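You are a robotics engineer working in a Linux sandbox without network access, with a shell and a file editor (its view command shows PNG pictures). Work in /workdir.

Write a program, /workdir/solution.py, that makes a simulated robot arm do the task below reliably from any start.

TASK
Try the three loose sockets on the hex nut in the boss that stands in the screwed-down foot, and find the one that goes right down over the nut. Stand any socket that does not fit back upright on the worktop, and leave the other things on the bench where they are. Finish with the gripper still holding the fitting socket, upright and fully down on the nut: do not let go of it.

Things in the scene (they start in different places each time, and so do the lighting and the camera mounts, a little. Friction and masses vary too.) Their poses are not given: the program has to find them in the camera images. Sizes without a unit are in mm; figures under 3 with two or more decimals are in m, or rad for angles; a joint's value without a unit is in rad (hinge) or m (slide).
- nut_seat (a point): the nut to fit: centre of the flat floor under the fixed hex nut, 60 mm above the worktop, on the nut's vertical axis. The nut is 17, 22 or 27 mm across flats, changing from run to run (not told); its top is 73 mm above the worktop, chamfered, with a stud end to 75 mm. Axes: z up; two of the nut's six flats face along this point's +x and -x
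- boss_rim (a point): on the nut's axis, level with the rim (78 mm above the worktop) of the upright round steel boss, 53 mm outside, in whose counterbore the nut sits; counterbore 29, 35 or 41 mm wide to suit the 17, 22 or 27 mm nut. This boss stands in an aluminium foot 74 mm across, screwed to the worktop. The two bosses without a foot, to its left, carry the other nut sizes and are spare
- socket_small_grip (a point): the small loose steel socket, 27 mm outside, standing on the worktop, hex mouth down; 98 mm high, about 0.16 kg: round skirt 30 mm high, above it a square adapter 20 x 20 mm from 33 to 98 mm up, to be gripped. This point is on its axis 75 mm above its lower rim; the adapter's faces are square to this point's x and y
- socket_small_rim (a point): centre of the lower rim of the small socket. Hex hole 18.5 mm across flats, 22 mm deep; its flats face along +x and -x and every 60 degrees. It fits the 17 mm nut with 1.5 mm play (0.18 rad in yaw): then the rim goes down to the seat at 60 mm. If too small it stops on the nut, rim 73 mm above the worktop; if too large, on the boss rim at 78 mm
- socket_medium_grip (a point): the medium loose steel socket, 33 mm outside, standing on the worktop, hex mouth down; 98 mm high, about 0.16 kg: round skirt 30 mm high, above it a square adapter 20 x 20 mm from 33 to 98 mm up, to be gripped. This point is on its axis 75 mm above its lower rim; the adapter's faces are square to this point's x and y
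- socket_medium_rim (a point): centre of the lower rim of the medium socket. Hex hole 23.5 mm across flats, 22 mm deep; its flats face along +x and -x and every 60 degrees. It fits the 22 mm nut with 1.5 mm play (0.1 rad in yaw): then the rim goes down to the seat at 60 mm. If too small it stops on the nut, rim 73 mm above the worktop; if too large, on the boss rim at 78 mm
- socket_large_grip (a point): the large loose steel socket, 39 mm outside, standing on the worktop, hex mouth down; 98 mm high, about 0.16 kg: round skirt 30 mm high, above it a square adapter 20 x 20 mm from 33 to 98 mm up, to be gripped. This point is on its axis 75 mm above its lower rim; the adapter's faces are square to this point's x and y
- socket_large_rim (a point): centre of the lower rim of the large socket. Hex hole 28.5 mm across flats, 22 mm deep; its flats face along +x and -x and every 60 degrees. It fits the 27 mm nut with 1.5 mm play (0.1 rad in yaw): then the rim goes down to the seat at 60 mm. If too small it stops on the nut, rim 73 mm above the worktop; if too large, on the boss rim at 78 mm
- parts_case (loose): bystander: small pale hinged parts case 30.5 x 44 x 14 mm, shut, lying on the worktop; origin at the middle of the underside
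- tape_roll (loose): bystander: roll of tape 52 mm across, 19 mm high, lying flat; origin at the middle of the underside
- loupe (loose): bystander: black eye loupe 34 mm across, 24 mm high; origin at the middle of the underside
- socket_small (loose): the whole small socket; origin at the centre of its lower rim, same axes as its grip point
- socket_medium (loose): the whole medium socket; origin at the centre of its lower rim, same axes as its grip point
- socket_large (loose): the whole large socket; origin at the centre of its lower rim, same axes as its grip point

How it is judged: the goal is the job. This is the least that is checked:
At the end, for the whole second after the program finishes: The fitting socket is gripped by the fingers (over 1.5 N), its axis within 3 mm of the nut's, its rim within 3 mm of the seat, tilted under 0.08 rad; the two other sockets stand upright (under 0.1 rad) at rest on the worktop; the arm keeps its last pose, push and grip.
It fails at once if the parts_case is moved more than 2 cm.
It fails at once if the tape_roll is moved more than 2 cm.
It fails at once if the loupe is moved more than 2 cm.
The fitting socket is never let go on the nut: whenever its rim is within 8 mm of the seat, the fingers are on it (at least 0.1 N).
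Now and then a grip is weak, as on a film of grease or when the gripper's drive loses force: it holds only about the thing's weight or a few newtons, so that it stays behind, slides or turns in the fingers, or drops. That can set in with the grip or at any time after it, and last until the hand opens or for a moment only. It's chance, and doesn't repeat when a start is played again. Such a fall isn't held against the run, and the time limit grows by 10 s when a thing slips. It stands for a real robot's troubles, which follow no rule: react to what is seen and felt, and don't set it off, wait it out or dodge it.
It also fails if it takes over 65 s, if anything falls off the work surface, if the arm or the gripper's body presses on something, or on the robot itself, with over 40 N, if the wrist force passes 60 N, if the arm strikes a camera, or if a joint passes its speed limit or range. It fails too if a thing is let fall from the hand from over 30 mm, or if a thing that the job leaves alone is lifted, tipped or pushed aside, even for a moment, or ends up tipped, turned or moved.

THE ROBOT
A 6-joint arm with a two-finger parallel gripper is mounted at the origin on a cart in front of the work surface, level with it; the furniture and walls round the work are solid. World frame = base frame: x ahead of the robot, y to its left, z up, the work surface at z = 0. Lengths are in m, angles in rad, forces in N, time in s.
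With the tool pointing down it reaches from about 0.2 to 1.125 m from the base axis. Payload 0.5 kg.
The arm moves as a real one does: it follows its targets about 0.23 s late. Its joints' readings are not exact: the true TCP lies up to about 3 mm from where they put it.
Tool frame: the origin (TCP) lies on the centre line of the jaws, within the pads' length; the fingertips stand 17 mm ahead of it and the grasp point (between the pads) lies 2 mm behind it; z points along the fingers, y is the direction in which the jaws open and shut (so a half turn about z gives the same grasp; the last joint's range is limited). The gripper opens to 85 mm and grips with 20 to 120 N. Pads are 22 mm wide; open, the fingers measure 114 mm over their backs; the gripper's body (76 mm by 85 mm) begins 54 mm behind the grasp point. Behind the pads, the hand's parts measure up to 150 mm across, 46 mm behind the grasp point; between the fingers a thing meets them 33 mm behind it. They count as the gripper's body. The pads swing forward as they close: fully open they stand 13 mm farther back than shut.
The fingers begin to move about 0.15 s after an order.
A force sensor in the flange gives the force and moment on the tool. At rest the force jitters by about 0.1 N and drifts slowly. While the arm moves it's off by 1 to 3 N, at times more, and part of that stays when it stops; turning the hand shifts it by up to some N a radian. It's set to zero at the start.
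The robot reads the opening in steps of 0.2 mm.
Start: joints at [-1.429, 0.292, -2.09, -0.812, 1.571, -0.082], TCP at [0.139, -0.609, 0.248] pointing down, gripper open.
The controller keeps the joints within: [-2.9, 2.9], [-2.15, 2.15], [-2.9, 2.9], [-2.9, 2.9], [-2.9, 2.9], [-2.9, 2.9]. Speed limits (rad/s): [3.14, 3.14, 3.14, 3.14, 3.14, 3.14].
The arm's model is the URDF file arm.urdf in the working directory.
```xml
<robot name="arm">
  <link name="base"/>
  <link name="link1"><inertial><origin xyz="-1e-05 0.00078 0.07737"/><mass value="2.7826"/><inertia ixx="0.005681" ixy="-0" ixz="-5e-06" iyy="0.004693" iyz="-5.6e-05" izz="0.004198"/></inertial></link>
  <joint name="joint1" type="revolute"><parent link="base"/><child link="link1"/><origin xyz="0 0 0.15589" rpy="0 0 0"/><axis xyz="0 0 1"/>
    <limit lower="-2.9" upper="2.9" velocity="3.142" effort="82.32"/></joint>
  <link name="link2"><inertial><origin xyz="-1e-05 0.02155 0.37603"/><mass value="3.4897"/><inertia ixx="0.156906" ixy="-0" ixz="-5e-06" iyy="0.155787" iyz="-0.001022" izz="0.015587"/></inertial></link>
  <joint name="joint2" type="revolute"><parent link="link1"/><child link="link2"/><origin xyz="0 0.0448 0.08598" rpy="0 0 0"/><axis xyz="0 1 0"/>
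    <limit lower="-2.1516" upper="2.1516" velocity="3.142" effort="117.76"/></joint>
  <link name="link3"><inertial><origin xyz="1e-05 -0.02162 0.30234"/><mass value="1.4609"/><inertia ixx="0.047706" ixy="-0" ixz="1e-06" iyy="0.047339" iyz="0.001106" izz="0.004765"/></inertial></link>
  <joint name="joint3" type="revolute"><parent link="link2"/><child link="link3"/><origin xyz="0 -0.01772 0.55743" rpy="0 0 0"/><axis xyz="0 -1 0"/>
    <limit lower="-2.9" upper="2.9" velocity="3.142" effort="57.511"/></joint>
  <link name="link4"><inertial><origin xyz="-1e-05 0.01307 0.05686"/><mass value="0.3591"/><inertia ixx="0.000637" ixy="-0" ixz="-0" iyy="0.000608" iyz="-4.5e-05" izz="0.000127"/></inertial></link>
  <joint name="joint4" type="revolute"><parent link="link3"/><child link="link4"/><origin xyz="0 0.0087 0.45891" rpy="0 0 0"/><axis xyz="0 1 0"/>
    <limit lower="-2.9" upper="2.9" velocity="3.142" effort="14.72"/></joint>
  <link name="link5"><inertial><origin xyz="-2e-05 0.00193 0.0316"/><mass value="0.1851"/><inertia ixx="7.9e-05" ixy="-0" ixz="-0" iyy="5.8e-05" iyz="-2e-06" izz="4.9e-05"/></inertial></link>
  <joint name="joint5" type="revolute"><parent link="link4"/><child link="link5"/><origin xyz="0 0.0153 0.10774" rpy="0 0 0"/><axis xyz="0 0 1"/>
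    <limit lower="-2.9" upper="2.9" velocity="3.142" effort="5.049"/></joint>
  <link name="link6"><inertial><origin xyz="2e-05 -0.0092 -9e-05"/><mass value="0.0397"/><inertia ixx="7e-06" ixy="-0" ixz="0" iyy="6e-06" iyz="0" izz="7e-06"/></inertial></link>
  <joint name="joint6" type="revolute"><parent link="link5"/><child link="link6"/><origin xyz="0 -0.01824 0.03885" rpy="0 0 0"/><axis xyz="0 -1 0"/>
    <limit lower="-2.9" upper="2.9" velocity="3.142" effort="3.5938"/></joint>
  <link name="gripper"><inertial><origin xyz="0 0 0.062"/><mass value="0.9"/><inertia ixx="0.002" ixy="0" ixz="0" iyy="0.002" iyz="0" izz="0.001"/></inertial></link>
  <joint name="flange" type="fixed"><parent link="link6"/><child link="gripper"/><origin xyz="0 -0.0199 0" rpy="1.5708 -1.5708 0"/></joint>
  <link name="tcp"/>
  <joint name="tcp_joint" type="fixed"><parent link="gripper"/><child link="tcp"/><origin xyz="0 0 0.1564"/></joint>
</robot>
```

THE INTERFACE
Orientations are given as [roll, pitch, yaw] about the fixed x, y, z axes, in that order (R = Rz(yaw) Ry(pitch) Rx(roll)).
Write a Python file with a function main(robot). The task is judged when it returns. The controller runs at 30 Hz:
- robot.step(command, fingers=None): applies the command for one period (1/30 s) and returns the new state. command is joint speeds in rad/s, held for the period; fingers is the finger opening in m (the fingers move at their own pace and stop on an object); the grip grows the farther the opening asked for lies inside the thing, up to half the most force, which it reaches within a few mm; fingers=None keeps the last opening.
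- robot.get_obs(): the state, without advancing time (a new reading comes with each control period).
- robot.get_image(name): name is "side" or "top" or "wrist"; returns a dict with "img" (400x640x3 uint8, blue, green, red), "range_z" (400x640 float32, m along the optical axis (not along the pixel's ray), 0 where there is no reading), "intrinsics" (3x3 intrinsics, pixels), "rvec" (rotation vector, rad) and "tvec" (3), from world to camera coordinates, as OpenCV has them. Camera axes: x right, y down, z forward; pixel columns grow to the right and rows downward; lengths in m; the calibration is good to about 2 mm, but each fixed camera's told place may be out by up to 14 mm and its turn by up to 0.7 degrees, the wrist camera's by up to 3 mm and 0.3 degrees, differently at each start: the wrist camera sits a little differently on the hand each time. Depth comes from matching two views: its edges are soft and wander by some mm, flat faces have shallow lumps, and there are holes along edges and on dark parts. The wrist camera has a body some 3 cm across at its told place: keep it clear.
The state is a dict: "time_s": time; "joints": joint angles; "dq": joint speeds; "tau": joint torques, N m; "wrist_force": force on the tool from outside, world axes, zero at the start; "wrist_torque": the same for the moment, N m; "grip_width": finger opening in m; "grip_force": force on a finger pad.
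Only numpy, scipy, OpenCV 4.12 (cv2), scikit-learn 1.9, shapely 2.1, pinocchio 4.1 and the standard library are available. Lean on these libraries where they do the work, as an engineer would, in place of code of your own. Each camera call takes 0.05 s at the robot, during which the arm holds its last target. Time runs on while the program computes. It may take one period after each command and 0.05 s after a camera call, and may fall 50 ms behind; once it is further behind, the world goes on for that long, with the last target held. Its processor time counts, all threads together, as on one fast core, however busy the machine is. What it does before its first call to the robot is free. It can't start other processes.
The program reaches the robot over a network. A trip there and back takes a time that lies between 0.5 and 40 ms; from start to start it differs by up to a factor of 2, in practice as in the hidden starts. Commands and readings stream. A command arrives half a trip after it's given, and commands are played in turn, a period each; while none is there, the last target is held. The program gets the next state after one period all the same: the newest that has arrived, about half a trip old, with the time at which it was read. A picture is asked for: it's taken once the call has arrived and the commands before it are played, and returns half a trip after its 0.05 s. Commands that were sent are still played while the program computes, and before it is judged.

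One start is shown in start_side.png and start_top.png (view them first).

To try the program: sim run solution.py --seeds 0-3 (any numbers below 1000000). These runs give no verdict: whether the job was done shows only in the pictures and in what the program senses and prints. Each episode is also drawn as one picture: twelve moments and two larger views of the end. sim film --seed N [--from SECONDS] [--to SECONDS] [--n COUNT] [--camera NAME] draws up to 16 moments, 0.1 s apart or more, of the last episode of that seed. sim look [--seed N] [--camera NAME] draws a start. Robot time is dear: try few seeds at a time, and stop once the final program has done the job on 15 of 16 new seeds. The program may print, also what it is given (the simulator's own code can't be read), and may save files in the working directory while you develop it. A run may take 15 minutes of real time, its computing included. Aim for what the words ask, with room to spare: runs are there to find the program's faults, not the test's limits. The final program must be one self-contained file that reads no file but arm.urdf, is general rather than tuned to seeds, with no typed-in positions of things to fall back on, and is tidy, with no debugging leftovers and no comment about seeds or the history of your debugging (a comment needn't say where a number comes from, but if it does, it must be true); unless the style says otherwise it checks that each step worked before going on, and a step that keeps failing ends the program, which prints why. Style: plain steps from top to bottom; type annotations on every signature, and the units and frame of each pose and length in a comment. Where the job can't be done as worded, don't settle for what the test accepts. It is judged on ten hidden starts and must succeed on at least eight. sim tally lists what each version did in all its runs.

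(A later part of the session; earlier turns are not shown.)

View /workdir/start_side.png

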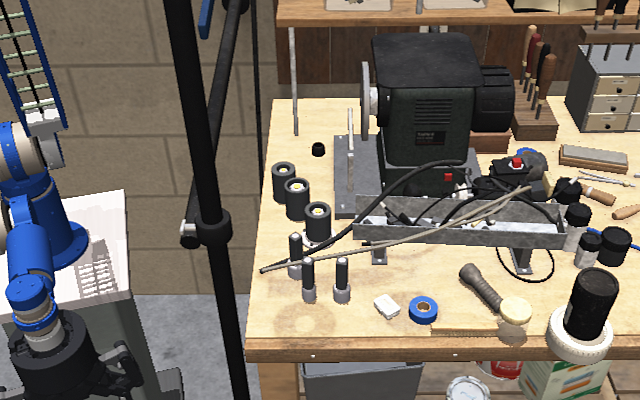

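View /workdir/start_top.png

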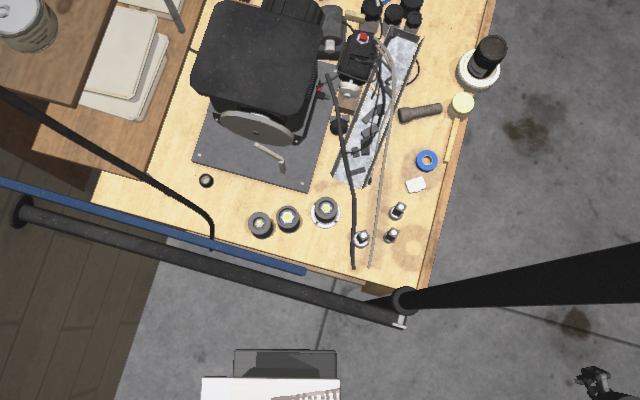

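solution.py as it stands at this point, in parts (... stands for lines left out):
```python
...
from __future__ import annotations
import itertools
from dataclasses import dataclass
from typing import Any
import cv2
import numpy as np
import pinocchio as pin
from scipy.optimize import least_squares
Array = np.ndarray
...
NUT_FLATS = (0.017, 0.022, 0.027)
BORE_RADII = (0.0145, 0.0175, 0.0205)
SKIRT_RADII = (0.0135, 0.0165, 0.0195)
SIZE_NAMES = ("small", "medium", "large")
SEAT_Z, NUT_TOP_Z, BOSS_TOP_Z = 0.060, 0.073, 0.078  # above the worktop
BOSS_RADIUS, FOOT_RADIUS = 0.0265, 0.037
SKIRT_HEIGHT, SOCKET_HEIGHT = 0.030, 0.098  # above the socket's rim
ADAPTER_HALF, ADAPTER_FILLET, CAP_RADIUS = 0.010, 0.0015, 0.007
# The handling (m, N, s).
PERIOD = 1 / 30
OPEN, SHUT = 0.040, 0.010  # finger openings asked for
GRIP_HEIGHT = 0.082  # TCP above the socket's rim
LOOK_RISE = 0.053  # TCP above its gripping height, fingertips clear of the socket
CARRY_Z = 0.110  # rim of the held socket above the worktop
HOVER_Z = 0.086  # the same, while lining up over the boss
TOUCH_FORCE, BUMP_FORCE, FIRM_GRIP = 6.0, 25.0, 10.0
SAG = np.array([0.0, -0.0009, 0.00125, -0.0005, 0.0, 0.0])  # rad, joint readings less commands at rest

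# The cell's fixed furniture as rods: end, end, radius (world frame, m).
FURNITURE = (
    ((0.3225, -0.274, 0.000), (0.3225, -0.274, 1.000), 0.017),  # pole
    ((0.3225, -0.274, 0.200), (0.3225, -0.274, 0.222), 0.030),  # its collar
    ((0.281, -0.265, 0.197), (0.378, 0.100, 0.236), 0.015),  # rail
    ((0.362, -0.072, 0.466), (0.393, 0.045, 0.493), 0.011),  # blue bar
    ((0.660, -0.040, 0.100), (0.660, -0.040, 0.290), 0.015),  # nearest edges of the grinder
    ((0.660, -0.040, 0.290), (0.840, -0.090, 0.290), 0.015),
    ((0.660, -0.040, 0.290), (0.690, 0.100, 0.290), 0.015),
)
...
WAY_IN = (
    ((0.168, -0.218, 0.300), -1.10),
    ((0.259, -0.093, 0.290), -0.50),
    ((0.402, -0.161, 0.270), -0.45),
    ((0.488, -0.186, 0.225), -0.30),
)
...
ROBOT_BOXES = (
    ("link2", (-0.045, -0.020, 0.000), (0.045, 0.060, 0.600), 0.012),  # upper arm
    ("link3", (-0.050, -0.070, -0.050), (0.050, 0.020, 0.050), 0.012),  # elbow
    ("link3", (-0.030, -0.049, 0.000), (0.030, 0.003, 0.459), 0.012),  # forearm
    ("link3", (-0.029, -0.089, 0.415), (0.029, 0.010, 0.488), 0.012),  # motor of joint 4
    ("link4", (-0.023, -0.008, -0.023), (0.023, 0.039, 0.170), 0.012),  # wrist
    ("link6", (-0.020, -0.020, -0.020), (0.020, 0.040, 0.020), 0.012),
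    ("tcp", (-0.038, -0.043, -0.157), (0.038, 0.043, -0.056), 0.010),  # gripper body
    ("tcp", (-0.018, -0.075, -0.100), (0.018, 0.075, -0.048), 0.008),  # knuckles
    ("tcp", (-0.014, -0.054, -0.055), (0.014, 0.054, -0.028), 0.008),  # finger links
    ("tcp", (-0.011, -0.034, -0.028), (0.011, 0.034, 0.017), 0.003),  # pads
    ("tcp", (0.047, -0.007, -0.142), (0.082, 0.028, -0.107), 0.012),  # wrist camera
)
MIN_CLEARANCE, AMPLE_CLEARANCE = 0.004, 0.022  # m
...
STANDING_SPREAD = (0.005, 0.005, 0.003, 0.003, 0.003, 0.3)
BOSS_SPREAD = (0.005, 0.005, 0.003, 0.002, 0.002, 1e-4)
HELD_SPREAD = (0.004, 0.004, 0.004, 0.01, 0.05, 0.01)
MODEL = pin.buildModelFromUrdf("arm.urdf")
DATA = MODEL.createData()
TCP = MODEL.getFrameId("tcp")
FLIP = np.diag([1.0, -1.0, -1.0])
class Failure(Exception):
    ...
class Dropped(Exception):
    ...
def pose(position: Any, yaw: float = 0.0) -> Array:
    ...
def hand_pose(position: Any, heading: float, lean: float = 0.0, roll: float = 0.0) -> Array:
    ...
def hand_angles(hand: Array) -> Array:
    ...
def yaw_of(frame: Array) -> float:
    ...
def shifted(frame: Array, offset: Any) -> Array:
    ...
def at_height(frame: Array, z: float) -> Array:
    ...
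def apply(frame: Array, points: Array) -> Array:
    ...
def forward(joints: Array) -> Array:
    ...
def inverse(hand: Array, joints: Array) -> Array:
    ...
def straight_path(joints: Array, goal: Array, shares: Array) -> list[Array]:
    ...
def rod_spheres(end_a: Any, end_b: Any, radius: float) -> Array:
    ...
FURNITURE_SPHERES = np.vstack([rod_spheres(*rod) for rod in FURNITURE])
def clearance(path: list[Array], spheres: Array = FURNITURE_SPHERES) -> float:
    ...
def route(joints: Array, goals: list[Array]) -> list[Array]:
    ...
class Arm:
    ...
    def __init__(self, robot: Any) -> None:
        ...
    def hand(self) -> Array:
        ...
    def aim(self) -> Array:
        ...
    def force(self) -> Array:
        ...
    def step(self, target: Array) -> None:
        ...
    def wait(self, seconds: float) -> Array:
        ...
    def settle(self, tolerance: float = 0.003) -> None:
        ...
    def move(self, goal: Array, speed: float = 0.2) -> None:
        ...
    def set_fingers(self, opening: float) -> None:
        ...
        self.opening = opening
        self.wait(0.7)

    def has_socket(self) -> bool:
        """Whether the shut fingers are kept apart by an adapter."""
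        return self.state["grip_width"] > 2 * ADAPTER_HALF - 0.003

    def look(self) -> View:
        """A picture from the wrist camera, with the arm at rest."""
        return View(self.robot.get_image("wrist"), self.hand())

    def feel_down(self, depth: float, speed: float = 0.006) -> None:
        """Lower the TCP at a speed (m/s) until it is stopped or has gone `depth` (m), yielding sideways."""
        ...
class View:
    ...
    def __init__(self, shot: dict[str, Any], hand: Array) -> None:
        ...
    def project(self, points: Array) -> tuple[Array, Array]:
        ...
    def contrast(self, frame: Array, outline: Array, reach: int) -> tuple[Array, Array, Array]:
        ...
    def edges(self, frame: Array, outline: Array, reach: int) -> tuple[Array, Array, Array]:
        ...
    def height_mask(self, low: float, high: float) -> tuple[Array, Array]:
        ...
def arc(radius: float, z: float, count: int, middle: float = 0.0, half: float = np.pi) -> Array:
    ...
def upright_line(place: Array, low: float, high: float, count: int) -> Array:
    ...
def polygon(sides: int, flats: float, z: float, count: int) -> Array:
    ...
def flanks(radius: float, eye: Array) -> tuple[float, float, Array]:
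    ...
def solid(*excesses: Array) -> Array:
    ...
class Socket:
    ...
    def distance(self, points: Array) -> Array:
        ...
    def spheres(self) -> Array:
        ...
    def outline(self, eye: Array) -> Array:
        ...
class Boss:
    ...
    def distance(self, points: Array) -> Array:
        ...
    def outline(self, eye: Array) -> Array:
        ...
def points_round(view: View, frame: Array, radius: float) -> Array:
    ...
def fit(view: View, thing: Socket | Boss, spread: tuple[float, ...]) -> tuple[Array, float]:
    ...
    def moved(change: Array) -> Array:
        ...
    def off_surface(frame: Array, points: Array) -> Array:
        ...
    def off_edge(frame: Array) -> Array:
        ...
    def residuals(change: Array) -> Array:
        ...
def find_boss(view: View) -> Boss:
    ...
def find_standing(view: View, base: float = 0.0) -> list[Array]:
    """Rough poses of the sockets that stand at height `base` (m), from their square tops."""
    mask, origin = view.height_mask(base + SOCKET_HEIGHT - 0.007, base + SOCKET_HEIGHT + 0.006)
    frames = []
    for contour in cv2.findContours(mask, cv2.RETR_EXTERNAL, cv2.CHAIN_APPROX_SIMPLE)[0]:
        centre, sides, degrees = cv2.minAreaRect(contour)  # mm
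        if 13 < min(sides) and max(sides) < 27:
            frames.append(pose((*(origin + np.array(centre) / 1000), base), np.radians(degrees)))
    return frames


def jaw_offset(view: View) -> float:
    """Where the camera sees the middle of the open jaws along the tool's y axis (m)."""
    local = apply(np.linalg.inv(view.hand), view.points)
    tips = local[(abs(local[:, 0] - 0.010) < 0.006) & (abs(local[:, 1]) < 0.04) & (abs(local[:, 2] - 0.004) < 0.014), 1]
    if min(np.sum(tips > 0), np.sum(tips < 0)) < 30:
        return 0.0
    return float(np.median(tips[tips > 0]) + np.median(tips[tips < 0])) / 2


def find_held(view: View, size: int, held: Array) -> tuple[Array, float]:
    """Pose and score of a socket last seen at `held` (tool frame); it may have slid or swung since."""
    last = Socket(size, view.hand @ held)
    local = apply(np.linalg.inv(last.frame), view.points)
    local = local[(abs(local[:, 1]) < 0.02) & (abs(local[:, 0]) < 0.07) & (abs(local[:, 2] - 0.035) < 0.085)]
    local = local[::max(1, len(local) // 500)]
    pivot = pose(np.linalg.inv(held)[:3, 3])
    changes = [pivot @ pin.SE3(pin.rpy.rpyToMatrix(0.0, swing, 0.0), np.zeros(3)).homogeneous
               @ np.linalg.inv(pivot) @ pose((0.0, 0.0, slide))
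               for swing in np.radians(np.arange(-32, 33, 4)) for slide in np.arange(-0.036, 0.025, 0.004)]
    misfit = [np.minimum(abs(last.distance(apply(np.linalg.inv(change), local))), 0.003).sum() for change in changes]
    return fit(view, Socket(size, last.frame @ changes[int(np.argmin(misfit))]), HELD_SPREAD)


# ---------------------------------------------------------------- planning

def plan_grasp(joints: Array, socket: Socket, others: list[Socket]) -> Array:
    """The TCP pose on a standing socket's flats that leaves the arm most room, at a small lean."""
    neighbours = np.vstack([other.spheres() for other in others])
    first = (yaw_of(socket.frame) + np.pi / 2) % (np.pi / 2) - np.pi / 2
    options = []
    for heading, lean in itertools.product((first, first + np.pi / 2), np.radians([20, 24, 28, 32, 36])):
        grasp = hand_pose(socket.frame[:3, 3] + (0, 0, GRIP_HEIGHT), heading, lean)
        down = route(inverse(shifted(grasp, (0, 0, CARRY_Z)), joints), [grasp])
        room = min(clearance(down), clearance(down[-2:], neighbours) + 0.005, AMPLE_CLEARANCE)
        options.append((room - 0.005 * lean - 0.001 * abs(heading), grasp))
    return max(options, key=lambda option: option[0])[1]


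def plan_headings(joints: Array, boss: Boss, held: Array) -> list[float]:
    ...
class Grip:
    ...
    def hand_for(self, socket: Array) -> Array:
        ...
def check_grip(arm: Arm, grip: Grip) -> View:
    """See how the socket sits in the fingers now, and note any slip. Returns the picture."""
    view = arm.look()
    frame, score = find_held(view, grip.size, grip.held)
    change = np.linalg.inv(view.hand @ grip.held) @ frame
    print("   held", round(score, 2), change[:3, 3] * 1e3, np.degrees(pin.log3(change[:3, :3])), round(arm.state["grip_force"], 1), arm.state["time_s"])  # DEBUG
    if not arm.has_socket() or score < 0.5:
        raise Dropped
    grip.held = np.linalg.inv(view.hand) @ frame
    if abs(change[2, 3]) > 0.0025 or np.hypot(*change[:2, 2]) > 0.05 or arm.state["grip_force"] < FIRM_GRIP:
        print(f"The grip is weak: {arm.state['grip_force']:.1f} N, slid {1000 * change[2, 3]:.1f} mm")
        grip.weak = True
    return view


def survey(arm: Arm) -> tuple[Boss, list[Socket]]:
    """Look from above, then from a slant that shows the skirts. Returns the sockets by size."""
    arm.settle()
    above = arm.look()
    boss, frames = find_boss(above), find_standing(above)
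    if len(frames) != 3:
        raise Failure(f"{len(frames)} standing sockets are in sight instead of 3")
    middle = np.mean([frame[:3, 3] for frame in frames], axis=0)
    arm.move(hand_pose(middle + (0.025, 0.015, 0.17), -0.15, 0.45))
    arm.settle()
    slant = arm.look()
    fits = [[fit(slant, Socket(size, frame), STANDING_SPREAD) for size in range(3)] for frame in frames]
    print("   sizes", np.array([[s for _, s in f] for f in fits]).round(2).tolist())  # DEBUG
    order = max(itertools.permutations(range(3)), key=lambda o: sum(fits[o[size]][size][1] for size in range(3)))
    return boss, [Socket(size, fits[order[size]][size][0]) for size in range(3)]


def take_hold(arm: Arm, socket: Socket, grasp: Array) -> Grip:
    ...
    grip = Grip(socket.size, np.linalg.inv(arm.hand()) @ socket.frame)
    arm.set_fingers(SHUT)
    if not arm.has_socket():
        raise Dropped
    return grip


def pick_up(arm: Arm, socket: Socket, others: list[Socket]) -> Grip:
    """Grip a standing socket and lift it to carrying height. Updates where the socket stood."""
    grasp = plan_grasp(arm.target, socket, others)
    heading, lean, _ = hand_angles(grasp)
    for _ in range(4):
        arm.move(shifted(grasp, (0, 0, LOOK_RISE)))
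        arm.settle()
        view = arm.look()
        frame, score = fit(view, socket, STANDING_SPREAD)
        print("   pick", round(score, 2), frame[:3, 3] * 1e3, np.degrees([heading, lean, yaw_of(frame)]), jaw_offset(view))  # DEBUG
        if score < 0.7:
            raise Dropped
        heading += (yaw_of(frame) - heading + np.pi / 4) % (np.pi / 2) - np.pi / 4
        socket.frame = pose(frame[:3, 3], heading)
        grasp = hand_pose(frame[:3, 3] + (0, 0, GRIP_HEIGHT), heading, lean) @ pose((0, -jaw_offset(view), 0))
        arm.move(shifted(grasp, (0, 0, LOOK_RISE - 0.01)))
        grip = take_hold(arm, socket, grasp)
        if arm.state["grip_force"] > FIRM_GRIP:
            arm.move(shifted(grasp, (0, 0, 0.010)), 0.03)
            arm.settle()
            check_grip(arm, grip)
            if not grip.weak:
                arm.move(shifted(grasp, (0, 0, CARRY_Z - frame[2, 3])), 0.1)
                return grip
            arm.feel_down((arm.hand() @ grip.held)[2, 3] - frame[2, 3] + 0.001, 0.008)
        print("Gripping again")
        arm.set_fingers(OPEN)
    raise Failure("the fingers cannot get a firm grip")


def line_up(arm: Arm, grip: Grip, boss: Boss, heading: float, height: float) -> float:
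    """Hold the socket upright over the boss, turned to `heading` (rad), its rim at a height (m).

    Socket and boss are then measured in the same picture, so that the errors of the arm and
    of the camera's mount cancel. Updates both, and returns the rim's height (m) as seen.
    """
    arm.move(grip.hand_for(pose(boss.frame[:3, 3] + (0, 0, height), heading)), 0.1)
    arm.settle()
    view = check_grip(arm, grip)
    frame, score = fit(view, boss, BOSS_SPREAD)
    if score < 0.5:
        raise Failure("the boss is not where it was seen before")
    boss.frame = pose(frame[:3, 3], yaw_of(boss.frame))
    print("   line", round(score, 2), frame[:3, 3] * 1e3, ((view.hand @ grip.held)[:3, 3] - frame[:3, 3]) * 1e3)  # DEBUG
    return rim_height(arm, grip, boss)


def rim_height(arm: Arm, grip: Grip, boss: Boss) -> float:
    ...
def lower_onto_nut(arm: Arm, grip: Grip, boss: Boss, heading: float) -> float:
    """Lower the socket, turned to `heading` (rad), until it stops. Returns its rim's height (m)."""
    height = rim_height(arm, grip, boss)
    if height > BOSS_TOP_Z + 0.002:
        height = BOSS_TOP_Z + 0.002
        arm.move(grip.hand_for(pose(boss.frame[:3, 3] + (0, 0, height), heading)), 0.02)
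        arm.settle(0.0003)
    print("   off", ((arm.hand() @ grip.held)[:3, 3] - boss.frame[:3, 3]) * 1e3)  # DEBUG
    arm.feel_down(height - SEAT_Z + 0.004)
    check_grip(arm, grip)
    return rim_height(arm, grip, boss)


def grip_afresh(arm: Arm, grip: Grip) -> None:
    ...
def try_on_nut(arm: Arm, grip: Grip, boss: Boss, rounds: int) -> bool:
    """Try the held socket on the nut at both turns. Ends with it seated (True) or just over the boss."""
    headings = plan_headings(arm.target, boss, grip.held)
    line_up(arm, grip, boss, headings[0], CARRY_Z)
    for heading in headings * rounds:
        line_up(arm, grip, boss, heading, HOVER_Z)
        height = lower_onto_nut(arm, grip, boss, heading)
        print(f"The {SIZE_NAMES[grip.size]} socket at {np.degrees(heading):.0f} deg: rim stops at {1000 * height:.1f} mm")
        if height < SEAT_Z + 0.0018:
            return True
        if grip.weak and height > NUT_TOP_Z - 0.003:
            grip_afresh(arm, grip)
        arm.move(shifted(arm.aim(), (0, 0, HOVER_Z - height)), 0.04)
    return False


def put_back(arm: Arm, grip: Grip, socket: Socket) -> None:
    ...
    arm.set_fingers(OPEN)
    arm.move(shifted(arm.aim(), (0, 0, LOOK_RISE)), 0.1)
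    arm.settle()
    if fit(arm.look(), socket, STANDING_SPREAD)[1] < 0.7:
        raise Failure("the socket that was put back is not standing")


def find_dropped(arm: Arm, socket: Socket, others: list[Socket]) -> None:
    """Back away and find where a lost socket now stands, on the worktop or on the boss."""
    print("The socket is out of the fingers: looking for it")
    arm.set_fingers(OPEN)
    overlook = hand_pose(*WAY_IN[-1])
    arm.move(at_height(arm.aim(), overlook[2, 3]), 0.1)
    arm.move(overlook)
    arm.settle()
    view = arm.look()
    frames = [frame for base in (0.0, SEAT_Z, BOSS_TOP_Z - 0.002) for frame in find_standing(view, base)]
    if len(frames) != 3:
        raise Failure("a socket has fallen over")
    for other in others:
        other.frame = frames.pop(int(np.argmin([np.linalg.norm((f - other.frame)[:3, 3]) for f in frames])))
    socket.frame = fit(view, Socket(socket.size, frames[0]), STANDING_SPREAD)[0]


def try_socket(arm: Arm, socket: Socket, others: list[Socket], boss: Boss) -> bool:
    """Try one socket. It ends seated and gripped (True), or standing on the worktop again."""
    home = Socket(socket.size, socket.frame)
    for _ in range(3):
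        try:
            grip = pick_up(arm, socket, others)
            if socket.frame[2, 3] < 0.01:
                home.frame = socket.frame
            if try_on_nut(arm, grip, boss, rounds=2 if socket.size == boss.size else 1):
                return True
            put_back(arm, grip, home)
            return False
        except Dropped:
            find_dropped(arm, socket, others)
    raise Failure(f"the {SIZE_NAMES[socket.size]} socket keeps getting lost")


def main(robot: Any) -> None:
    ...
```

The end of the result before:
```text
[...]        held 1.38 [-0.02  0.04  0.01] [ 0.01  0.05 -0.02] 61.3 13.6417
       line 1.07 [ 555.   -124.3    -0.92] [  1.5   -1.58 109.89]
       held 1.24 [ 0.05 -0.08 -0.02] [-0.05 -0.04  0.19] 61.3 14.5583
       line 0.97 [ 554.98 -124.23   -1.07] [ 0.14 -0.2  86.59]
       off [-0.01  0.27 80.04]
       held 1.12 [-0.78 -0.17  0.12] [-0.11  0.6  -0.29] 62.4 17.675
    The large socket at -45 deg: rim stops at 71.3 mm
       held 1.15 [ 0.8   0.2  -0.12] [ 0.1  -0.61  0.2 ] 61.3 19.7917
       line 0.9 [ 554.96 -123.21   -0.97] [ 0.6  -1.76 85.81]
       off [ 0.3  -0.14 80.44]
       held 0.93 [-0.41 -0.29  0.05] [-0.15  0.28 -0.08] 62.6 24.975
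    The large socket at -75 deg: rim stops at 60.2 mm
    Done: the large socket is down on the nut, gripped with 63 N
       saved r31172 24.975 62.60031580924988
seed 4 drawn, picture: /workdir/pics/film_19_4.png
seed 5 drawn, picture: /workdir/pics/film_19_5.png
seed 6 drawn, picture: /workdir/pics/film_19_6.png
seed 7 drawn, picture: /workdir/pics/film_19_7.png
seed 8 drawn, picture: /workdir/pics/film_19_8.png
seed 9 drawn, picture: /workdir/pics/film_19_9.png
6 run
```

```bash
cd /workdir; python3 -c "
from solution import *
import pickle,glob,time
np.set_printoptions(precision=2,suppress=True,linewidth=190)
for f,k in (('97886',0),('43429',1),('97105',2),('11844',2),('36873',2),('31172',2),('92157',0),('13991',2),('98256',1)):
  L,S=pickle.load(open('d/r%s.pkl'%f,'rb'))
  s=S[3];v=View(s[1],forward(s[2]['joints']));h,l,_=hand_angles(v.hand)
  F,sc=find_held(v,k,np.linalg.inv(v.hand)@pose(v.hand[:3,3]-(0,0,.082),h));y=(np.linalg.inv(v.hand)@F@[0,0,.082,1])[1]
  s=S[2];v=View(s[1],forward(s[2]['joints']));p=apply(np.linalg.inv(v.hand),v.points)
  p=p[(abs(p[:,0]-.01)<.008)&(abs(p[:,1])<.04)&(abs(p[:,2]-.0)<.014)]
  e=[]
  for side in (p[p[:,1]>0],p[p[:,1]<0]):
    t=side[side[:,0]>np.percentile(side[:,0],80)-.001];e.append([np.median(t[:,1]),np.percentile(abs(side[:,1]),5)*np.sign(side[0,1]),np.mean(np.percentile(t[:,1],[5,95]))])
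  print(f,round(y*1e3,2),round((jaw_offset(v)-y)*1e3,2),(np.mean(e,0)-y)*1e3)
  i=[i for i,l in enumerate(L) if l[1]<.02][0];print('   ',np.array([l[2]['grip_force'] for l in L[i+6:i+40:2]]),L[i+30][2]['grip_width'])
  if f in('43429','11844'): print(np.array([l[2]['grip_force'] for l in L[i+40::10]]).round(0))
"
```

View /workdir/pics/film_19_7.png

```text
97886 0.76 1.36 [0.36 0.55 0.29]
    [ 0.   35.17 62.24 62.22 62.22 62.22 62.22 62.22 62.22 62.22 62.22 62.22 62.27 62.35 61.73 61.73 61.73] 0.01932
43429 0.88 2.1 [0.86 1.18 0.77]
    [ 0.   33.64 62.15 62.14 62.14 61.97 36.18 26.98 26.41 26.36 26.35 26.35 26.37 26.33 25.84 25.84 25.84] 0.019688
[26. 26. 26. 26. 26. 26. 26. 26. 26. 26. 26. 26. 26. 26. 26. 26. 26. 26. 26. 26. 26. 26. 26. 26. 26. 26. 26. 26. 27.]
97105 1.63 1.33 [0.26 0.59 0.2 ]
    [ 0.   30.55 62.66 62.62 62.43 62.42 62.42 62.42 62.42 62.42 62.42 62.42 62.78 62.89 62.27 62.27 62.27] 0.019136
11844 -0.27 1.41 [0.27 0.64 0.19]
    [ 0.   32.31 62.07 62.   62.   62.   62.   62.   62.   62.   62.09 61.93 61.94 62.54 54.36 50.1  49.77] 0.019136
[50. 50. 50. 50. 50. 50. 50. 50. 50. 50. 50. 50. 50. 50. 50. 50. 50. 50. 50. 50. 50. 50. 50. 50. 50. 48. 48. 48. 48. 48. 49. 49. 49. 49. 49. 49. 49. 49. 49. 49. 49. 49. 49. 49. 49. 50.]
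36873 -0.31 1.09 [0.28 0.46 0.23]
    [ 0.   34.6  61.41 61.33 61.32 61.33 61.33 61.33 61.33 61.33 61.33 61.33 61.67 61.48 60.86 60.84 60.84] 0.019136
31172 1.87 1.46 [0.32 0.49 0.19]
    [ 0.   32.28 62.08 62.01 62.01 62.01 62.01 62.01 62.01 62.01 62.01 62.01 62.05 62.31 61.57 61.41 61.4 ] 0.019136
92157 -1.27 1.4 [0.32 0.65 0.3 ]
    [ 0.   31.97 62.21 62.18 62.19 62.19 62.19 62.19 62.19 62.19 62.19 62.19 62.42 61.44 61.39 61.39 61.39] 0.019136
13991 1.11 1.0 [0.16 0.38 0.01]
    [ 0.   35.14 62.3  62.3  62.08 62.05 62.05 62.05 62.05 62.05 62.05 62.05 62.01 61.59 61.58 61.58 61.58] 0.019136
98256 1.58 1.13 [0.29 0.64 0.3 ]
    [ 0.   34.78 62.23 62.22 62.22 62.22 62.22 62.22 62.22 62.22 62.22 62.22 62.58 61.78 61.76 61.76 61.75] 0.019136
```

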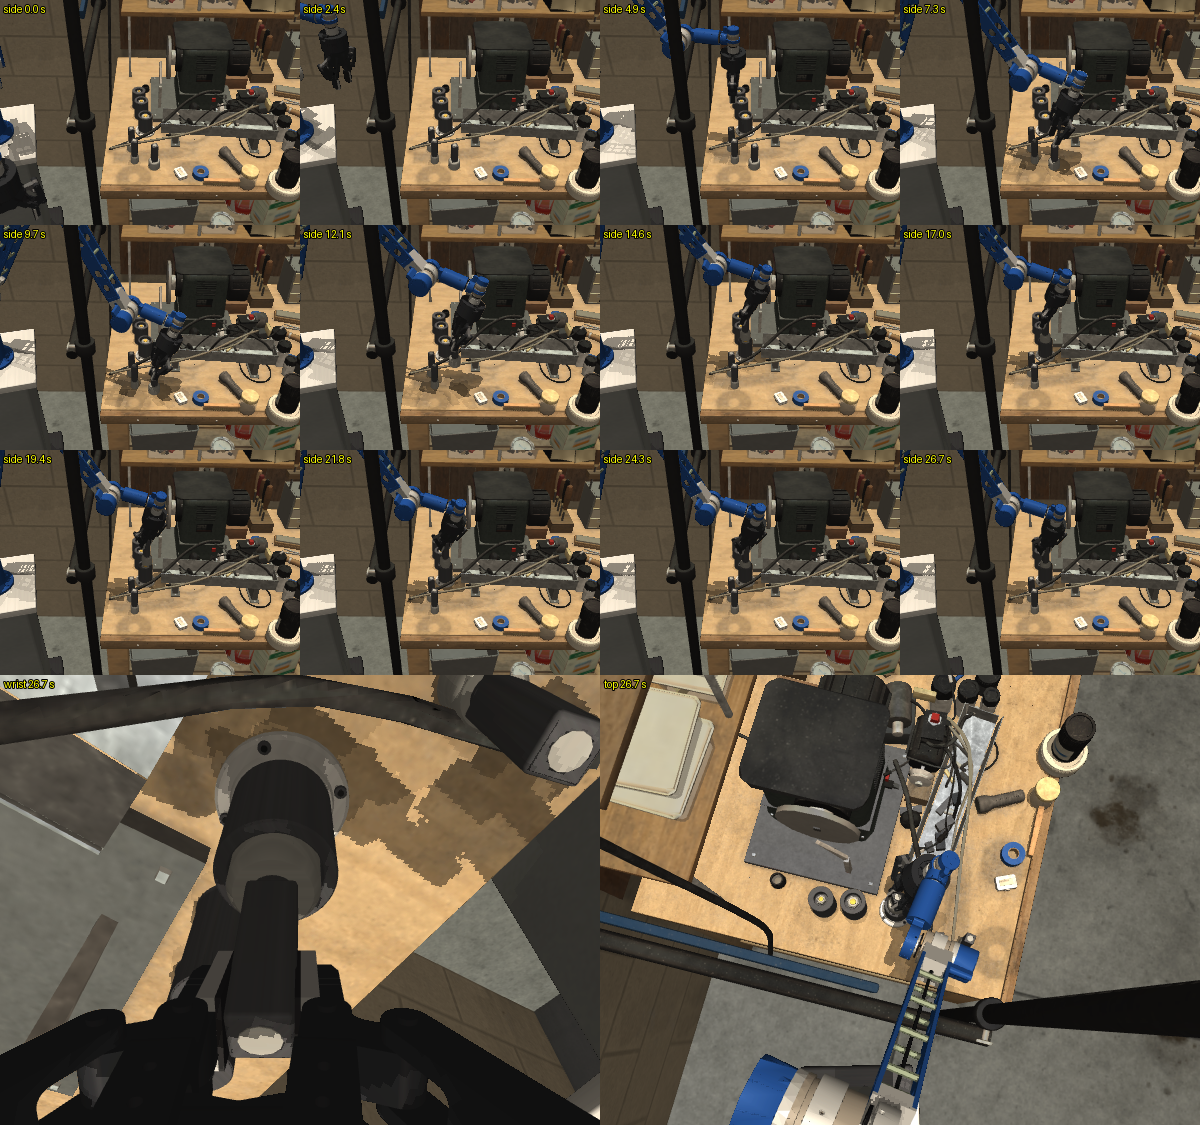

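```bash
cd /workdir; python3 - <<'E'
s=open('solution.py').read()
def rep(a,b):
    global s
    assert s.count(a)==1,a
    s=s.replace(a,b)
rep("TOUCH_FORCE, BUMP_FORCE, FIRM_GRIP = 6.0, 25.0, 10.0","TOUCH_FORCE, BUMP_FORCE = 6.0, 25.0\nFIRM_GRIP = 55.0  # a sound grip presses with a good 60 N")
a=s.index("    tips = local[(abs(local[:, 0] - 0.010)");b=s.index("def find_held")
s=s[:a]+'''    pads = local[np.all(abs(local - (0.010, 0.0, 0.0)) < (0.008, 0.040, 0.014), axis=1)]
    middles = []
    for pad in (pads[pads[:, 1] > 0], pads[pads[:, 1] < 0]):
        if len(pad) < 30:
            raise Failure("the wrist camera does not see the fingers")
        front = pad[pad[:, 0] > np.percentile(pad[:, 0], 80) - 0.001]
        middles.append(np.percentile(front[:, 1], [5, 95]))
    return float(np.mean(middles))


'''+s[b:]
rep('''    def look(self)''','''    def grips_firmly(self) -> bool:
        """Whether the fingers press with their full force."""
        return self.state["grip_force"] > FIRM_GRIP

    def look(self)''')
rep('''> 0.05 or arm.state["grip_force"] < FIRM_GRIP:
        print(f"The grip is weak: {arm.state['grip_force']:.1f} N, slid {1000 * change[2, 3]:.1f} mm")
        grip.weak = True''','''> 0.05 or not arm.grips_firmly():
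        print(f"The grip is weak: {arm.state['grip_force']:.1f} N, rim moved {1000 * np.linalg.norm(change[:3, 3]):.1f} mm")
        grip.weak = True''')
rep('''        if arm.state["grip_force"] > FIRM_GRIP:
            arm.move(shifted(grasp, (0, 0, 0.010)), 0.03)
            arm.settle()
            check_grip(arm, grip)
            if not grip.weak:
                arm.move(shifted(grasp, (0, 0, CARRY_Z - frame[2, 3])), 0.1)
                return grip
            arm.feel_down((arm.hand() @ grip.held)[2, 3] - frame[2, 3] + 0.001, 0.008)
        print("Gripping again")
''','''        if arm.grips_firmly():
            arm.move(shifted(grasp, (0, 0, 0.010)), 0.03)
            arm.settle()
            check_grip(arm, grip)
            if not grip.weak:
                arm.move(shifted(grasp, (0, 0, CARRY_Z - frame[2, 3])), 0.1)
                if arm.grips_firmly():
                    return grip
            set_down(arm, grip, socket.frame)
        print("Gripping again")
''')
rep('''def pick_up(''','''def set_down(arm: Arm, grip: Grip, place: Array) -> None:
    """Lower the held socket until it stands at a pose straight below it."""
    for gap in (0.040, 0.005):  # m; a socket that is sliding hangs lower each time
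        if (arm.aim() @ grip.held)[2, 3] > place[2, 3] + gap:
            arm.move(grip.hand_for(shifted(place, (0, 0, gap))), 0.1)
            arm.settle()
            check_grip(arm, grip)
    arm.feel_down(max((arm.hand() @ grip.held)[2, 3] - place[2, 3], 0.0) + 0.002)
    check_grip(arm, grip)
    if (arm.hand() @ grip.held)[2, 3] > place[2, 3] + 0.004:
        raise Failure("the socket does not come down to where it stood")


def pick_up(''')
rep('''    arm.settle()
    check_grip(arm, grip)
    arm.move(grip.hand_for(shifted(socket.frame, (0, 0, 0.006))), 0.08)
    arm.settle()
    arm.feel_down(0.010)
    check_grip(arm, grip)
    if (arm.hand() @ grip.held)[2, 3] > 0.004:
        raise Failure("the socket does not come down on the worktop")
''','''    set_down(arm, grip, socket.frame)
''')
rep('''        line_up(arm, grip, boss, heading, HOVER_Z)
''','''        if line_up(arm, grip, boss, heading, HOVER_Z) > 0.003:
            line_up(arm, grip, boss, heading, HOVER_Z)
''')
rep("Updates both, and returns the rim's height (m) as seen.","Updates both, and returns how far (m) the rim is off the axis.")
rep('''* 1e3)  # DEBUG
    return rim_height(arm, grip, boss)


def rim_height''','''* 1e3)  # DEBUG
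    return float(np.linalg.norm((view.hand @ grip.held)[:2, 3] - frame[:2, 3]))


def rim_height''')
rep("height > NUT_TOP_Z - 0.003:","height > NUT_TOP_Z - 0.0035:")
rep('''HOVER_Z - height)), 0.04)
''','''HOVER_Z - height)), 0.04)
        arm.settle()
''')
rep('''        if 13 < min(sides) and max(sides) < 27:
            frames.append(pose((*(origin + np.array(centre) / 1000), base), np.radians(degrees)))
''','''        frame = pose((*(origin + np.array(centre) / 1000), base), np.radians(degrees))
        if 13 < min(sides) and max(sides) < 27:
            overhead = abs(view.points - frame[:3, 3] - (0, 0, SOCKET_HEIGHT + 0.018)) < (0.014, 0.014, 0.010)
            if np.sum(np.all(overhead, axis=1)) < 20:
                frames.append(frame)
''')
rep('''    middle = np.mean([frame[:3, 3] for frame in frames], axis=0)
    arm.move(hand_pose(middle + (0.025, 0.015, 0.17), -0.15, 0.45))
''','''    arm.move(slant_pose(frames))
''')
rep('''def plan_grasp(''','''def slant_pose(frames: list[Array]) -> Array:
    """A TCP pose, clear of the furniture, from which the camera sees the sides of sockets at these poses."""
    return hand_pose(np.mean([frame[:3, 3] for frame in frames], axis=0) + (0.025, 0.015, 0.17), -0.15, 0.45)


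def plan_grasp(''')
rep('''    arm.move(at_height(arm.aim(), overlook[2, 3]), 0.1)
    arm.move(overlook)
''','''    between = at_height(slant_pose([socket.frame for socket in (home, *others)]), 0.21)
    arm.move(at_height(arm.aim(), between[2, 3]), 0.1)
    arm.move(between)
    arm.move(overlook)
''')
rep("def find_dropped(arm: Arm, socket: Socket, others: list[Socket]) -> None:","def find_dropped(arm: Arm, home: Socket, others: list[Socket]) -> Socket:")
rep("    socket.frame = fit(view, Socket(socket.size, frames[0]), STANDING_SPREAD)[0]\n","    arm.move(between)\n    return Socket(home.size, fit(view, Socket(home.size, frames[0]), STANDING_SPREAD)[0])\n")
a=s.index("def try_socket");b=s.index("def main")
s=s[:a]+'''def try_socket(arm: Arm, home: Socket, others: list[Socket], boss: Boss) -> bool:
    """Try one socket. It ends seated and gripped (True), or standing on the worktop again."""
    socket = home
    for _ in range(3):
        try:
            grip = pick_up(arm, socket, others)
            if try_on_nut(arm, grip, boss, rounds=2 if socket.size == boss.size else 1):
                return True
            put_back(arm, grip, home)
            return False
        except Dropped:
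            socket = find_dropped(arm, home, others)
    raise Failure(f"the {SIZE_NAMES[socket.size]} socket keeps getting lost")


'''+s[b:]
open('solution.py','w').write(s)
E
cat > off.py <<'E'
from solution import *
np.set_printoptions(precision=1,suppress=True,linewidth=170)
q=np.array([-1.429,0.292,-2.09,-0.812,1.571,-0.082])
q=route(q,[hand_pose(p,h) for p,h in WAY_IN])[-1]
rng=np.random.default_rng(1);R=[]
def rt(q,G):
    P=[q]
    for g in G: P+=straight_path(P[-1],g,np.linspace(0,1,13)[1:])
    return P
for i in range(360):
    so=[Socket(k,pose((*(np.array(c)+rng.uniform(-.011,.011,2)),0),rng.uniform(0,7))) for k,c in enumerate(((.476,-.205),(.47,-.267),(.528,-.291)))]
    if min(np.linalg.norm((a.frame-b.frame)[:2,3]) for a,b in itertools.combinations(so,2))<.052: continue
    boss=Boss(0,pose((rng.uniform(.52,.565),rng.uniform(-.155,-.105),0),rng.uniform(0,1)))
    sl=slant_pose([s.frame for s in so]);p0=rt(q,[sl])
    s=so[i%3];ot=[o for o in so if o is not s];g=plan_grasp(p0[-1],s,ot)
    nb=np.vstack([o.spheres() for o in ot]);up=lambda g:shifted(g,(0,0,LOOK_RISE))
    p1=rt(p0[-1],[up(g)]);p2=rt(p1[-1],[g,shifted(g,(0,0,CARRY_Z))]);held=np.linalg.inv(g)@pose(s.frame[:3,3],hand_angles(g)[0])
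    H=plan_headings(p2[-1],boss,held);G=lambda h,z:pose(boss.frame[:3,3]+(0,0,z),h)@np.linalg.inv(held)
    p3=rt(p2[-1],[G(H[0],CARRY_Z)]);p4=rt(p3[-1],[G(H[0],.06),G(H[1],CARRY_Z),G(H[1],.06)])
    p5=rt(p4[-1],[G(H[1],CARRY_Z),shifted(g,(0,0,CARRY_Z))])
    n=ot[i%2];p6=rt(p1[-1],[up(plan_grasp(p1[-1],n,[o for o in so if o is not n]))])
    bt=at_height(sl,.21);p7=rt(p1[-1],[at_height(g,.21),bt,hand_pose(*WAY_IN[-1]),bt,up(g)])
    p8=rt(p4[-1],[at_height(G(H[1],0),.21),bt]);p9=rt(p8[-1],[up(plan_grasp(p8[-1],Socket(0,pose(boss.frame[:3,3]+(0,0,.071),H[0])),ot))])
    R.append([i%3,*np.degrees(hand_angles(g)[:2]),np.degrees(H[0]),*[1e3*clearance(p) for p in (p0,p1,p2,p3,p4,p5,p6,p7,p8,p9)],1e3*clearance(p1+p2,nb)])
R=np.array(R);print('k head lean H slant look grasp carry nut back next dropT dropB regrip nb')
for k in range(3): print(np.percentile(R[R[:,0]==k],[0,5,50],axis=0))
E
python3 off.py
```

```text
k head lean H slant look grasp carry nut back next dropT dropB regrip nb
[[  0.  -21.6  20.  -89.3  13.9  15.9  14.8  15.9  20.   15.9   9.2  13.6   7.1  25.6   3.1]
 [  0.  -15.7  20.  -85.   15.6  18.9  17.1  17.2  21.1  18.2  11.4  15.6  15.3  29.5   6.5]
 [  0.   22.7  20.  -42.5  17.5  28.1  28.1  26.7  27.9  27.   21.5  17.4  33.   38.2  19. ]]
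[[  1.  -26.9  20.  -63.2  14.4   9.    8.6   8.7  22.1   8.7   9.    8.   26.   24.    3. ]
 [  1.  -20.8  21.6 -47.1  15.3  10.6  10.1  10.2  22.6  10.2   9.9  10.1  31.6  28.2   4.2]
 [  1.   24.   28.  -18.9  17.4  18.5  16.9  18.   32.6  18.   17.6  16.3  45.3  39.3   9.1]]
[[  2.  -31.4  20.  -76.6  14.4  12.7  11.8  11.9  13.6  11.9   6.8  11.3  17.9  24.7   4.4]
 [  2.  -25.2  20.  -67.8  14.9  20.3  19.4  19.5  19.4  18.5   9.3  14.7  23.3  29.6  10.7]
 [  2.   16.9  20.  -36.   17.4  30.6  29.7  28.4  27.6  28.2  20.5  17.3  34.4  37.5  24.6]]
```

```bash
cd /workdir; cat > f_wrong.py <<'E'
import builtins
def sorted(x,key=None):
    r=builtins.sorted(x,key=key);return [r[1],r[0],r[2]]
E
cat > f_drop.py <<'E'
_st=_R.step;_n=[0,0]
def _step(s,c,f=None):
    if s.log and s.log[-1][2]['grip_force']>5 and _n[0]==0:
        p=forward(s.log[-1][2]['joints'])[:3,3]
        if COND: _n[0]=1;_n[1]=12;print('   INJECT',p)
    if _n[1]>0: _n[1]-=1;f=0.026
    return _st(s,c,f)
_R.step=_step
E
cat > f_weak.py <<'E'
_st=_R.step;_n=[0]
def _step(s,c,f=None):
    if s.log and s.log[-1][2]['grip_force']>5 and _n[0]==0 and forward(s.log[-1][2]['joints'])[1,3]>-.17: _n[0]=1;print('   INJECT')
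    if _n[0]==1:
        if f>.025:_n[0]=2
        else: f=0.0192
    return _st(s,c,f)
_R.step=_step
E
cat > f_bias.py <<'E'
_fit=fit
def fit(v,t,sp):
    F,s=_fit(v,t,sp)
    return (shifted(F,(0.0009,0.0009,0)) if isinstance(t,Boss) else F),s
E
r(){ cat solution.py rec.py - > t_$1.py; sim run t_$1.py --seeds $2 | grep -v "^   *sizes"; }
r wrong 4 < f_wrong.py; r wrong 8 < f_wrong.py
sed 's/COND/p[2]>.115/' f_drop.py | r drop1 9
sed 's/COND/p[1]>-.17 and p[2]<.187/' f_drop.py | r drop2 6
r weak 9 < f_weak.py; r bias 8 < f_bias.py
```

```text
seed 4: ran (50.18 s, 0.48 s of it while the program computed)
  peaks (forces smoothed over 0.04 s; joint_speed as a share of its limit): {'wrist_N': 8.2, 'joint_speed': 0.42}
  printed:
       boss 0 [ 556.86 -134.98   -4.34] -17.544708436765198 [ 476.15 -271.78] [ 474.92 -205.78] [ 534.41 -290.21]
       pick 1.31 [ 475.5  -206.23   -3.89] [-2.87 20.   88.76] 0.0010444080268381143
       held 1.22 [0.11 0.34 0.2 ] [ 0.01  0.59 -0.86] 60.6 10.5083
       held 1.25 [0.03 0.01 0.05] [-0.   -0.03 -0.26] 60.4 13.225
       line 1.08 [ 555.56 -134.58   -3.95] [  1.11  -0.65 109.8 ]
       held 1.16 [0.07 0.03 0.01] [ 0.05 -0.05  0.36] 60.5 14.175
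       line 1.04 [ 555.9  -134.78   -3.96] [ 0.06  0.3  86.36]
       off [-0.09  0.07 80.07]
       held 1.27 [-0.17  0.02  0.06] [0.01 0.12 0.21] 61.4 16.1667
    The medium socket at -18 deg: rim stops at 78.1 mm
       held 1.15 [ 0.17  0.03 -0.15] [ 0.05 -0.09 -0.7 ] 60.5 18.85
       line 1.09 [ 555.95 -133.8    -4.05] [ 0.44 -1.1  86.11]
       off [-0.11 -0.23 79.87]
       held 1.26 [-0.22 -0.02  0.03] [-0.04  0.15  0.47] 61.3 21.3333
    The medium socket at -48 deg: rim stops at 78.1 mm
       held 1.24 [0.19 0.   0.05] [ 0.02 -0.09 -0.07] 60.5 25.7833
       held 1.21 [-0.08 -0.04 -0.04] [-0.07  0.04 -0.09] 60.4 26.775
       held 1.2 [-0.14  0.08  0.13] [0.07 0.08 0.05] 61.7 28.425
       pick 1.59 [ 476.56 -272.63   -3.44] [12.32 28.   13.01] 0.0010132457297350392
    Gripping again
       pick 1.67 [ 476.62 -272.18   -3.5 ] [13.01 28.   13.04] 0.0009286787770033068
       held 1.27 [0.02 0.33 0.14] [ 0.07  0.5  -0.58] 61.4 38.1333
       held 1.31 [-0.01  0.02  0.01] [-0.03  0.01  0.6 ] 61.1 41.2833
       line 1.23 [ 555.32 -134.57   -3.62] [  0.5    0.46 109.71]
       held 1.17 [ 0.09 -0.03  0.04] [-0.   -0.12 -0.76] 61.2 42.2083
       line 1.18 [ 555.56 -134.65   -3.7 ] [ 0.54  1.54 86.51]
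       off [-0.06 -0.24 79.97]
       held 0.84 [-0.27  0.01  0.01] [-0.01  0.19  0.02] 62.0 48.7583
    The small socket at -18 deg: rim stops at 60.3 mm
    Done: the small socket is down on the nut, gripped with 62 N
       saved r97886 48.7583 61.95179343223572
seed 4 drawn, picture: /workdir/pics/film_20_4.png
1 run
seed 8: ran (60.69 s, 0.45 s of it while the program computed)
  peaks (forces smoothed over 0.04 s; joint_speed as a share of its limit): {'wrist_N': 8.99, 'joint_speed': 0.53}
  printed:
       boss 2 [ 537.88 -113.58   -0.63] 0.18279196005218637 [ 522.16 -294.72] [ 471.33 -266.39] [ 470.94 -207.12]
       pick 1.33 [ 472.54 -267.9    -0.15] [58.85 24.   57.  ] -2.6441026882590216e-05
       held 1.15 [-0.26 -0.38  0.04] [-0.21  0.39 -1.88] 61.7 11.0
       held 1.34 [-0.01  0.16 -0.  ] [0.15 0.02 0.54] 61.7 16.55
       line 1.07 [ 538.23 -112.43   -0.01] [ -0.    -1.17 109.77]
       held 1.17 [ 0.25 -0.05 -0.03] [ 0.   -0.21  0.22] 61.7 17.4667
       line 0.98 [ 538.31 -112.27   -0.23] [ 0.13 -0.41 86.45]
       off [ 0.13  0.39 79.98]
       held 1.07 [-0.04 -0.19  0.04] [-0.14  0.01 -0.49] 62.7 22.2833
    The medium socket at -60 deg: rim stops at 72.9 mm
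       held 1.19 [-0.03  0.22 -0.11] [0.19 0.08 0.09] 61.7 24.8333
       line 1.06 [ 538.91 -112.08   -0.33] [ 0.03 -0.35 86.22]
       off [-0.05 -0.23 79.89]
       held 1.11 [ 0.14 -0.28  0.02] [-0.29 -0.11 -0.65] 62.8 28.6833
    The medium socket at -90 deg: rim stops at 72.8 mm
       held 1.4 [-0.47  0.2   0.08] [0.13 0.31 1.01] 61.7 36.475
       held 1.1 [ 0.06 -0.03 -0.02] [-0.01 -0.06  0.36] 61.7 37.4583
       held 1.13 [0.02 0.1  0.12] [ 0.12  0.01 -0.99] 62.8 39.175
       pick 1.33 [ 470.62 -207.33   -0.21] [ 1.56 20.    5.08] -7.806047954729556e-08
    Gripping again
       pick 1.33 [ 470.78 -207.57   -0.26] [ 5.08 20.    3.58] -0.00012735740130569162
       held 1.26 [ 0.11  0.01 -0.02] [-0.11  0.59 -0.48] 61.2 49.6833
       held 1.34 [0.05 0.05 0.1 ] [ 0.11  0.03 -0.56] 61.1 53.3667
       line 0.97 [ 538.22 -112.25   -0.05] [  0.96  -0.16 110.14]
       held 1.2 [ 0.14 -0.05 -0.02] [-0.05 -0.12  0.13] 61.1 54.25
       line 0.88 [ 538.15 -112.05   -0.12] [ 0.21 -0.3  86.35]
       off [-0.01  0.1  80.08]
       held 0.98 [-0.37 -0.22  0.03] [-0.16  0.29  0.03] 62.3 59.2667
    The large socket at -60 deg: rim stops at 59.8 mm
    Done: the large socket is down on the nut, gripped with 62 N
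       saved r36873 59.2667 62.26343035697937
seed 8 drawn, picture: /workdir/pics/film_21_8.png
1 run
seed 9: ran (37.62 s, 0.38 s of it while the program computed)
  peaks (forces smoothed over 0.04 s; joint_speed as a share of its limit): {'wrist_N': 7.58, 'joint_speed': 0.52}
  printed:
       boss 2 [ 556.3  -125.53   -1.14] -15.298062404203153 [ 469.44 -212.1 ] [ 471.1 -268.3] [ 525.59 -291.18]
       pick 1.6 [ 526.41 -291.1    -0.89] [ 7.2  20.    6.36] 0.0021670776205219375
       held 1.4 [-0.48 -0.33  0.27] [-0.05  0.29 -0.45] 61.5 10.3333
       INJECT [ 0.53 -0.29  0.12]
       held 0.28 [-18.65  -1.54  32.34] [ 0.11 20.65  0.32] 0.0 12.6583
    The socket is out of the fingers: looking for it
       pick 1.49 [ 521.43 -285.62   -1.01] [14.45 20.   14.35] 0.0020627823924926287
       held 1.4 [-0.1   0.11  0.32] [-0.07  0.24  0.15] 61.5 20.775
       held 1.36 [-0.05  0.04  0.05] [ 0.04  0.07 -0.11] 61.5 24.3583
       line 1.08 [ 554.92 -124.2    -0.94] [  1.53  -1.62 109.96]
       held 1.25 [ 0.03 -0.08 -0.08] [-0.05 -0.05  0.13] 61.5 25.3083
       line 1.0 [ 554.95 -124.31   -0.96] [ 0.15  0.2  86.31]
       off [-0.11  0.12 80.01]
       held 1.1 [-0.55 -0.17  0.12] [-0.11  0.44 -0.48] 62.6 28.4667
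    The large socket at -45 deg: rim stops at 71.1 mm
       held 1.16 [ 0.57  0.16 -0.06] [ 0.07 -0.45  0.6 ] 61.5 31.1167
       line 0.87 [ 554.95 -123.21   -0.96] [ 0.68 -1.84 86.12]
       off [ 0.09 -0.05 80.39]
       held 0.92 [-0.35 -0.22  0.07] [-0.1   0.28 -0.11] 62.6 36.2667
    The large socket at -75 deg: rim stops at 60.2 mm
    Done: the large socket is down on the nut, gripped with 63 N
       saved r31172 36.2667 62.62217044830322
seed 9 drawn, picture: /workdir/pics/film_22_9.png
1 run
seed 6: ran (31.5 s, 0.52 s of it while the program computed)
  peaks (forces smoothed over 0.04 s; joint_speed as a share of its limit): {'wrist_N': 14.14, 'joint_speed': 0.53}
  printed:
       boss 2 [ 543.92 -143.38    0.46] -10.271687225289464 [ 465.99 -264.7 ] [ 477.1  -211.54] [ 522.27 -299.05]
       pick 1.66 [ 522.62 -298.6     0.8 ] [-24.19  36.    65.86] 0.001822900221646575
       held 1.38 [0.32 0.34 0.58] [ 0.14  0.47 -0.26] 61.8 10.4333
       held 1.35 [-0.13 -0.04 -0.24] [-0.03  0.14  0.22] 61.7 13.35
       line 1.28 [ 544.61 -143.76    0.89] [ -0.9   -0.34 109.23]
       INJECT [ 0.54 -0.14  0.19]
       held 1.14 [ -0.48  -0.03 -26.56] [0.02 0.56 0.59] 0.0 14.3
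    The grip is weak: 0.0 N, rim moved 26.6 mm
       line 1.12 [ 544.78 -143.78    0.54] [-0.19  0.37 60.41]
       off [-0.19  0.37 60.41]
       held 1.07 [-1.51  0.35  0.24] [ 0.06  0.84 -0.31] 59.2 15.425
    The socket is out of the fingers: looking for it
       pick 1.17 [ 544.28 -143.18   60.78] [-7.55 24.   81.18] 0.0015621233707722813
       held 1.07 [0.99 0.13 0.14] [-0.12 -0.06 -0.49] 62.3 22.9833
       held 1.46 [-0.86  0.37  0.04] [0.19 0.62 0.07] 62.1 24.1667
       line 1.08 [ 544.07 -143.45    0.61] [ -0.41   0.44 109.46]
       held 1.42 [-0.01 -0.01 -0.06] [-0.01 -0.03 -0.15] 62.1 25.1167
       line 0.98 [ 544.48 -143.64    0.5 ] [-0.09  0.15 86.53]
       off [-0.13 -0.27 80.07]
       held 1.03 [-0.32 -0.04  0.09] [-0.02  0.24  0.13] 63.1 30.0917
    The large socket at -10 deg: rim stops at 60.4 mm
    Done: the large socket is down on the nut, gripped with 63 N
       saved r97105 30.0917 63.087648153305054
seed 6 drawn, picture: /workdir/pics/film_23_6.png
1 run
seed 9: ran (29.51 s, 0.38 s of it while the program computed)
  peaks (forces smoothed over 0.04 s; joint_speed as a share of its limit): {'wrist_N': 7.13, 'joint_speed': 0.41}
  printed:
       boss 2 [ 556.3  -125.53   -1.14] -15.298062404203153 [ 469.44 -212.1 ] [ 471.1 -268.3] [ 525.59 -291.18]
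       pick 1.6 [ 526.41 -291.1    -0.89] [ 7.2  20.    6.36] 0.0021670776205219375
       held 1.4 [-0.48 -0.33  0.27] [-0.05  0.29 -0.45] 61.5 10.3333
       INJECT
       held 1.38 [-0.04  0.02 -0.03] [-0.02 -0.02  0.44] 44.9 13.6583
    The grip is weak: 44.9 N, rim moved 0.0 mm
       line 1.06 [ 554.91 -124.33   -0.97] [  1.59  -1.54 109.92]
       held 1.21 [ 0.09 -0.07  0.02] [-0.02 -0.02 -0.67] 45.0 14.575
    The grip is weak: 45.0 N, rim moved 0.1 mm
       line 0.99 [ 555.03 -124.3    -1.07] [ 0.03 -0.23 86.59]
       off [ 0.04  0.3  80.08]
       held 1.14 [-0.69 -0.14  0.06] [-0.13  0.5   0.98] 45.9 17.6917
    The grip is weak: 45.9 N, rim moved 0.7 mm
    The large socket at -45 deg: rim stops at 71.2 mm
    Gripping again
       held 1.12 [ 0.28 -0.27 -0.37] [ 0.13  0.24 -0.56] 62.5 22.9083
       line 0.89 [ 554.95 -123.35   -0.96] [ 0.17 -1.42 85.62]
       off [-0.05 -0.19 80.06]
       held 0.94 [-0.42 -0.24  0.08] [-0.14  0.29  0.07] 63.6 28.1583
    The large socket at -75 deg: rim stops at 60.2 mm
    Done: the large socket is down on the nut, gripped with 64 N
       saved r31172 28.1583 63.64185690879822
seed 9 drawn, picture: /workdir/pics/film_24_9.png
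1 run
seed 8: ran (22.41 s, 0.42 s of it while the program computed)
  peaks (forces smoothed over 0.04 s; joint_speed as a share of its limit): {'wrist_N': 8.87, 'joint_speed': 0.41}
  printed:
       boss 2 [ 538.78 -112.68   -0.63] 0.7284876244760894 [ 522.22 -294.72] [ 471.28 -266.37] [ 470.88 -207.1 ]
       pick 1.35 [ 470.66 -207.34   -0.15] [ 1.7  20.    5.37] -1.9578816456601242e-05
       held 1.22 [ 0.03  0.13 -0.07] [-0.05  0.58  0.02] 61.3 10.4583
       held 1.3 [-0.01  0.12  0.02] [ 0.13  0.05 -0.42] 61.2 14.175
       line 1.01 [ 539.05 -111.41   -0.21] [  0.07  -1.45 110.01]
       held 1.2 [ 0.12 -0.11 -0.05] [-0.14 -0.12  0.03] 61.2 15.0583
       line 0.91 [ 538.86 -111.55   -0.17] [ 0.26  0.05 86.18]
       off [ 0.08  0.21 79.99]
       held 0.97 [-0.22 -0.34  0.04] [-0.18  0.14  0.05] 61.9 21.0583
    The large socket at -59 deg: rim stops at 59.9 mm
    Done: the large socket is down on the nut, gripped with 62 N
       saved r36873 21.0583 61.8928599357605
seed 8 drawn, picture: /workdir/pics/film_25_8.png
1 run
```

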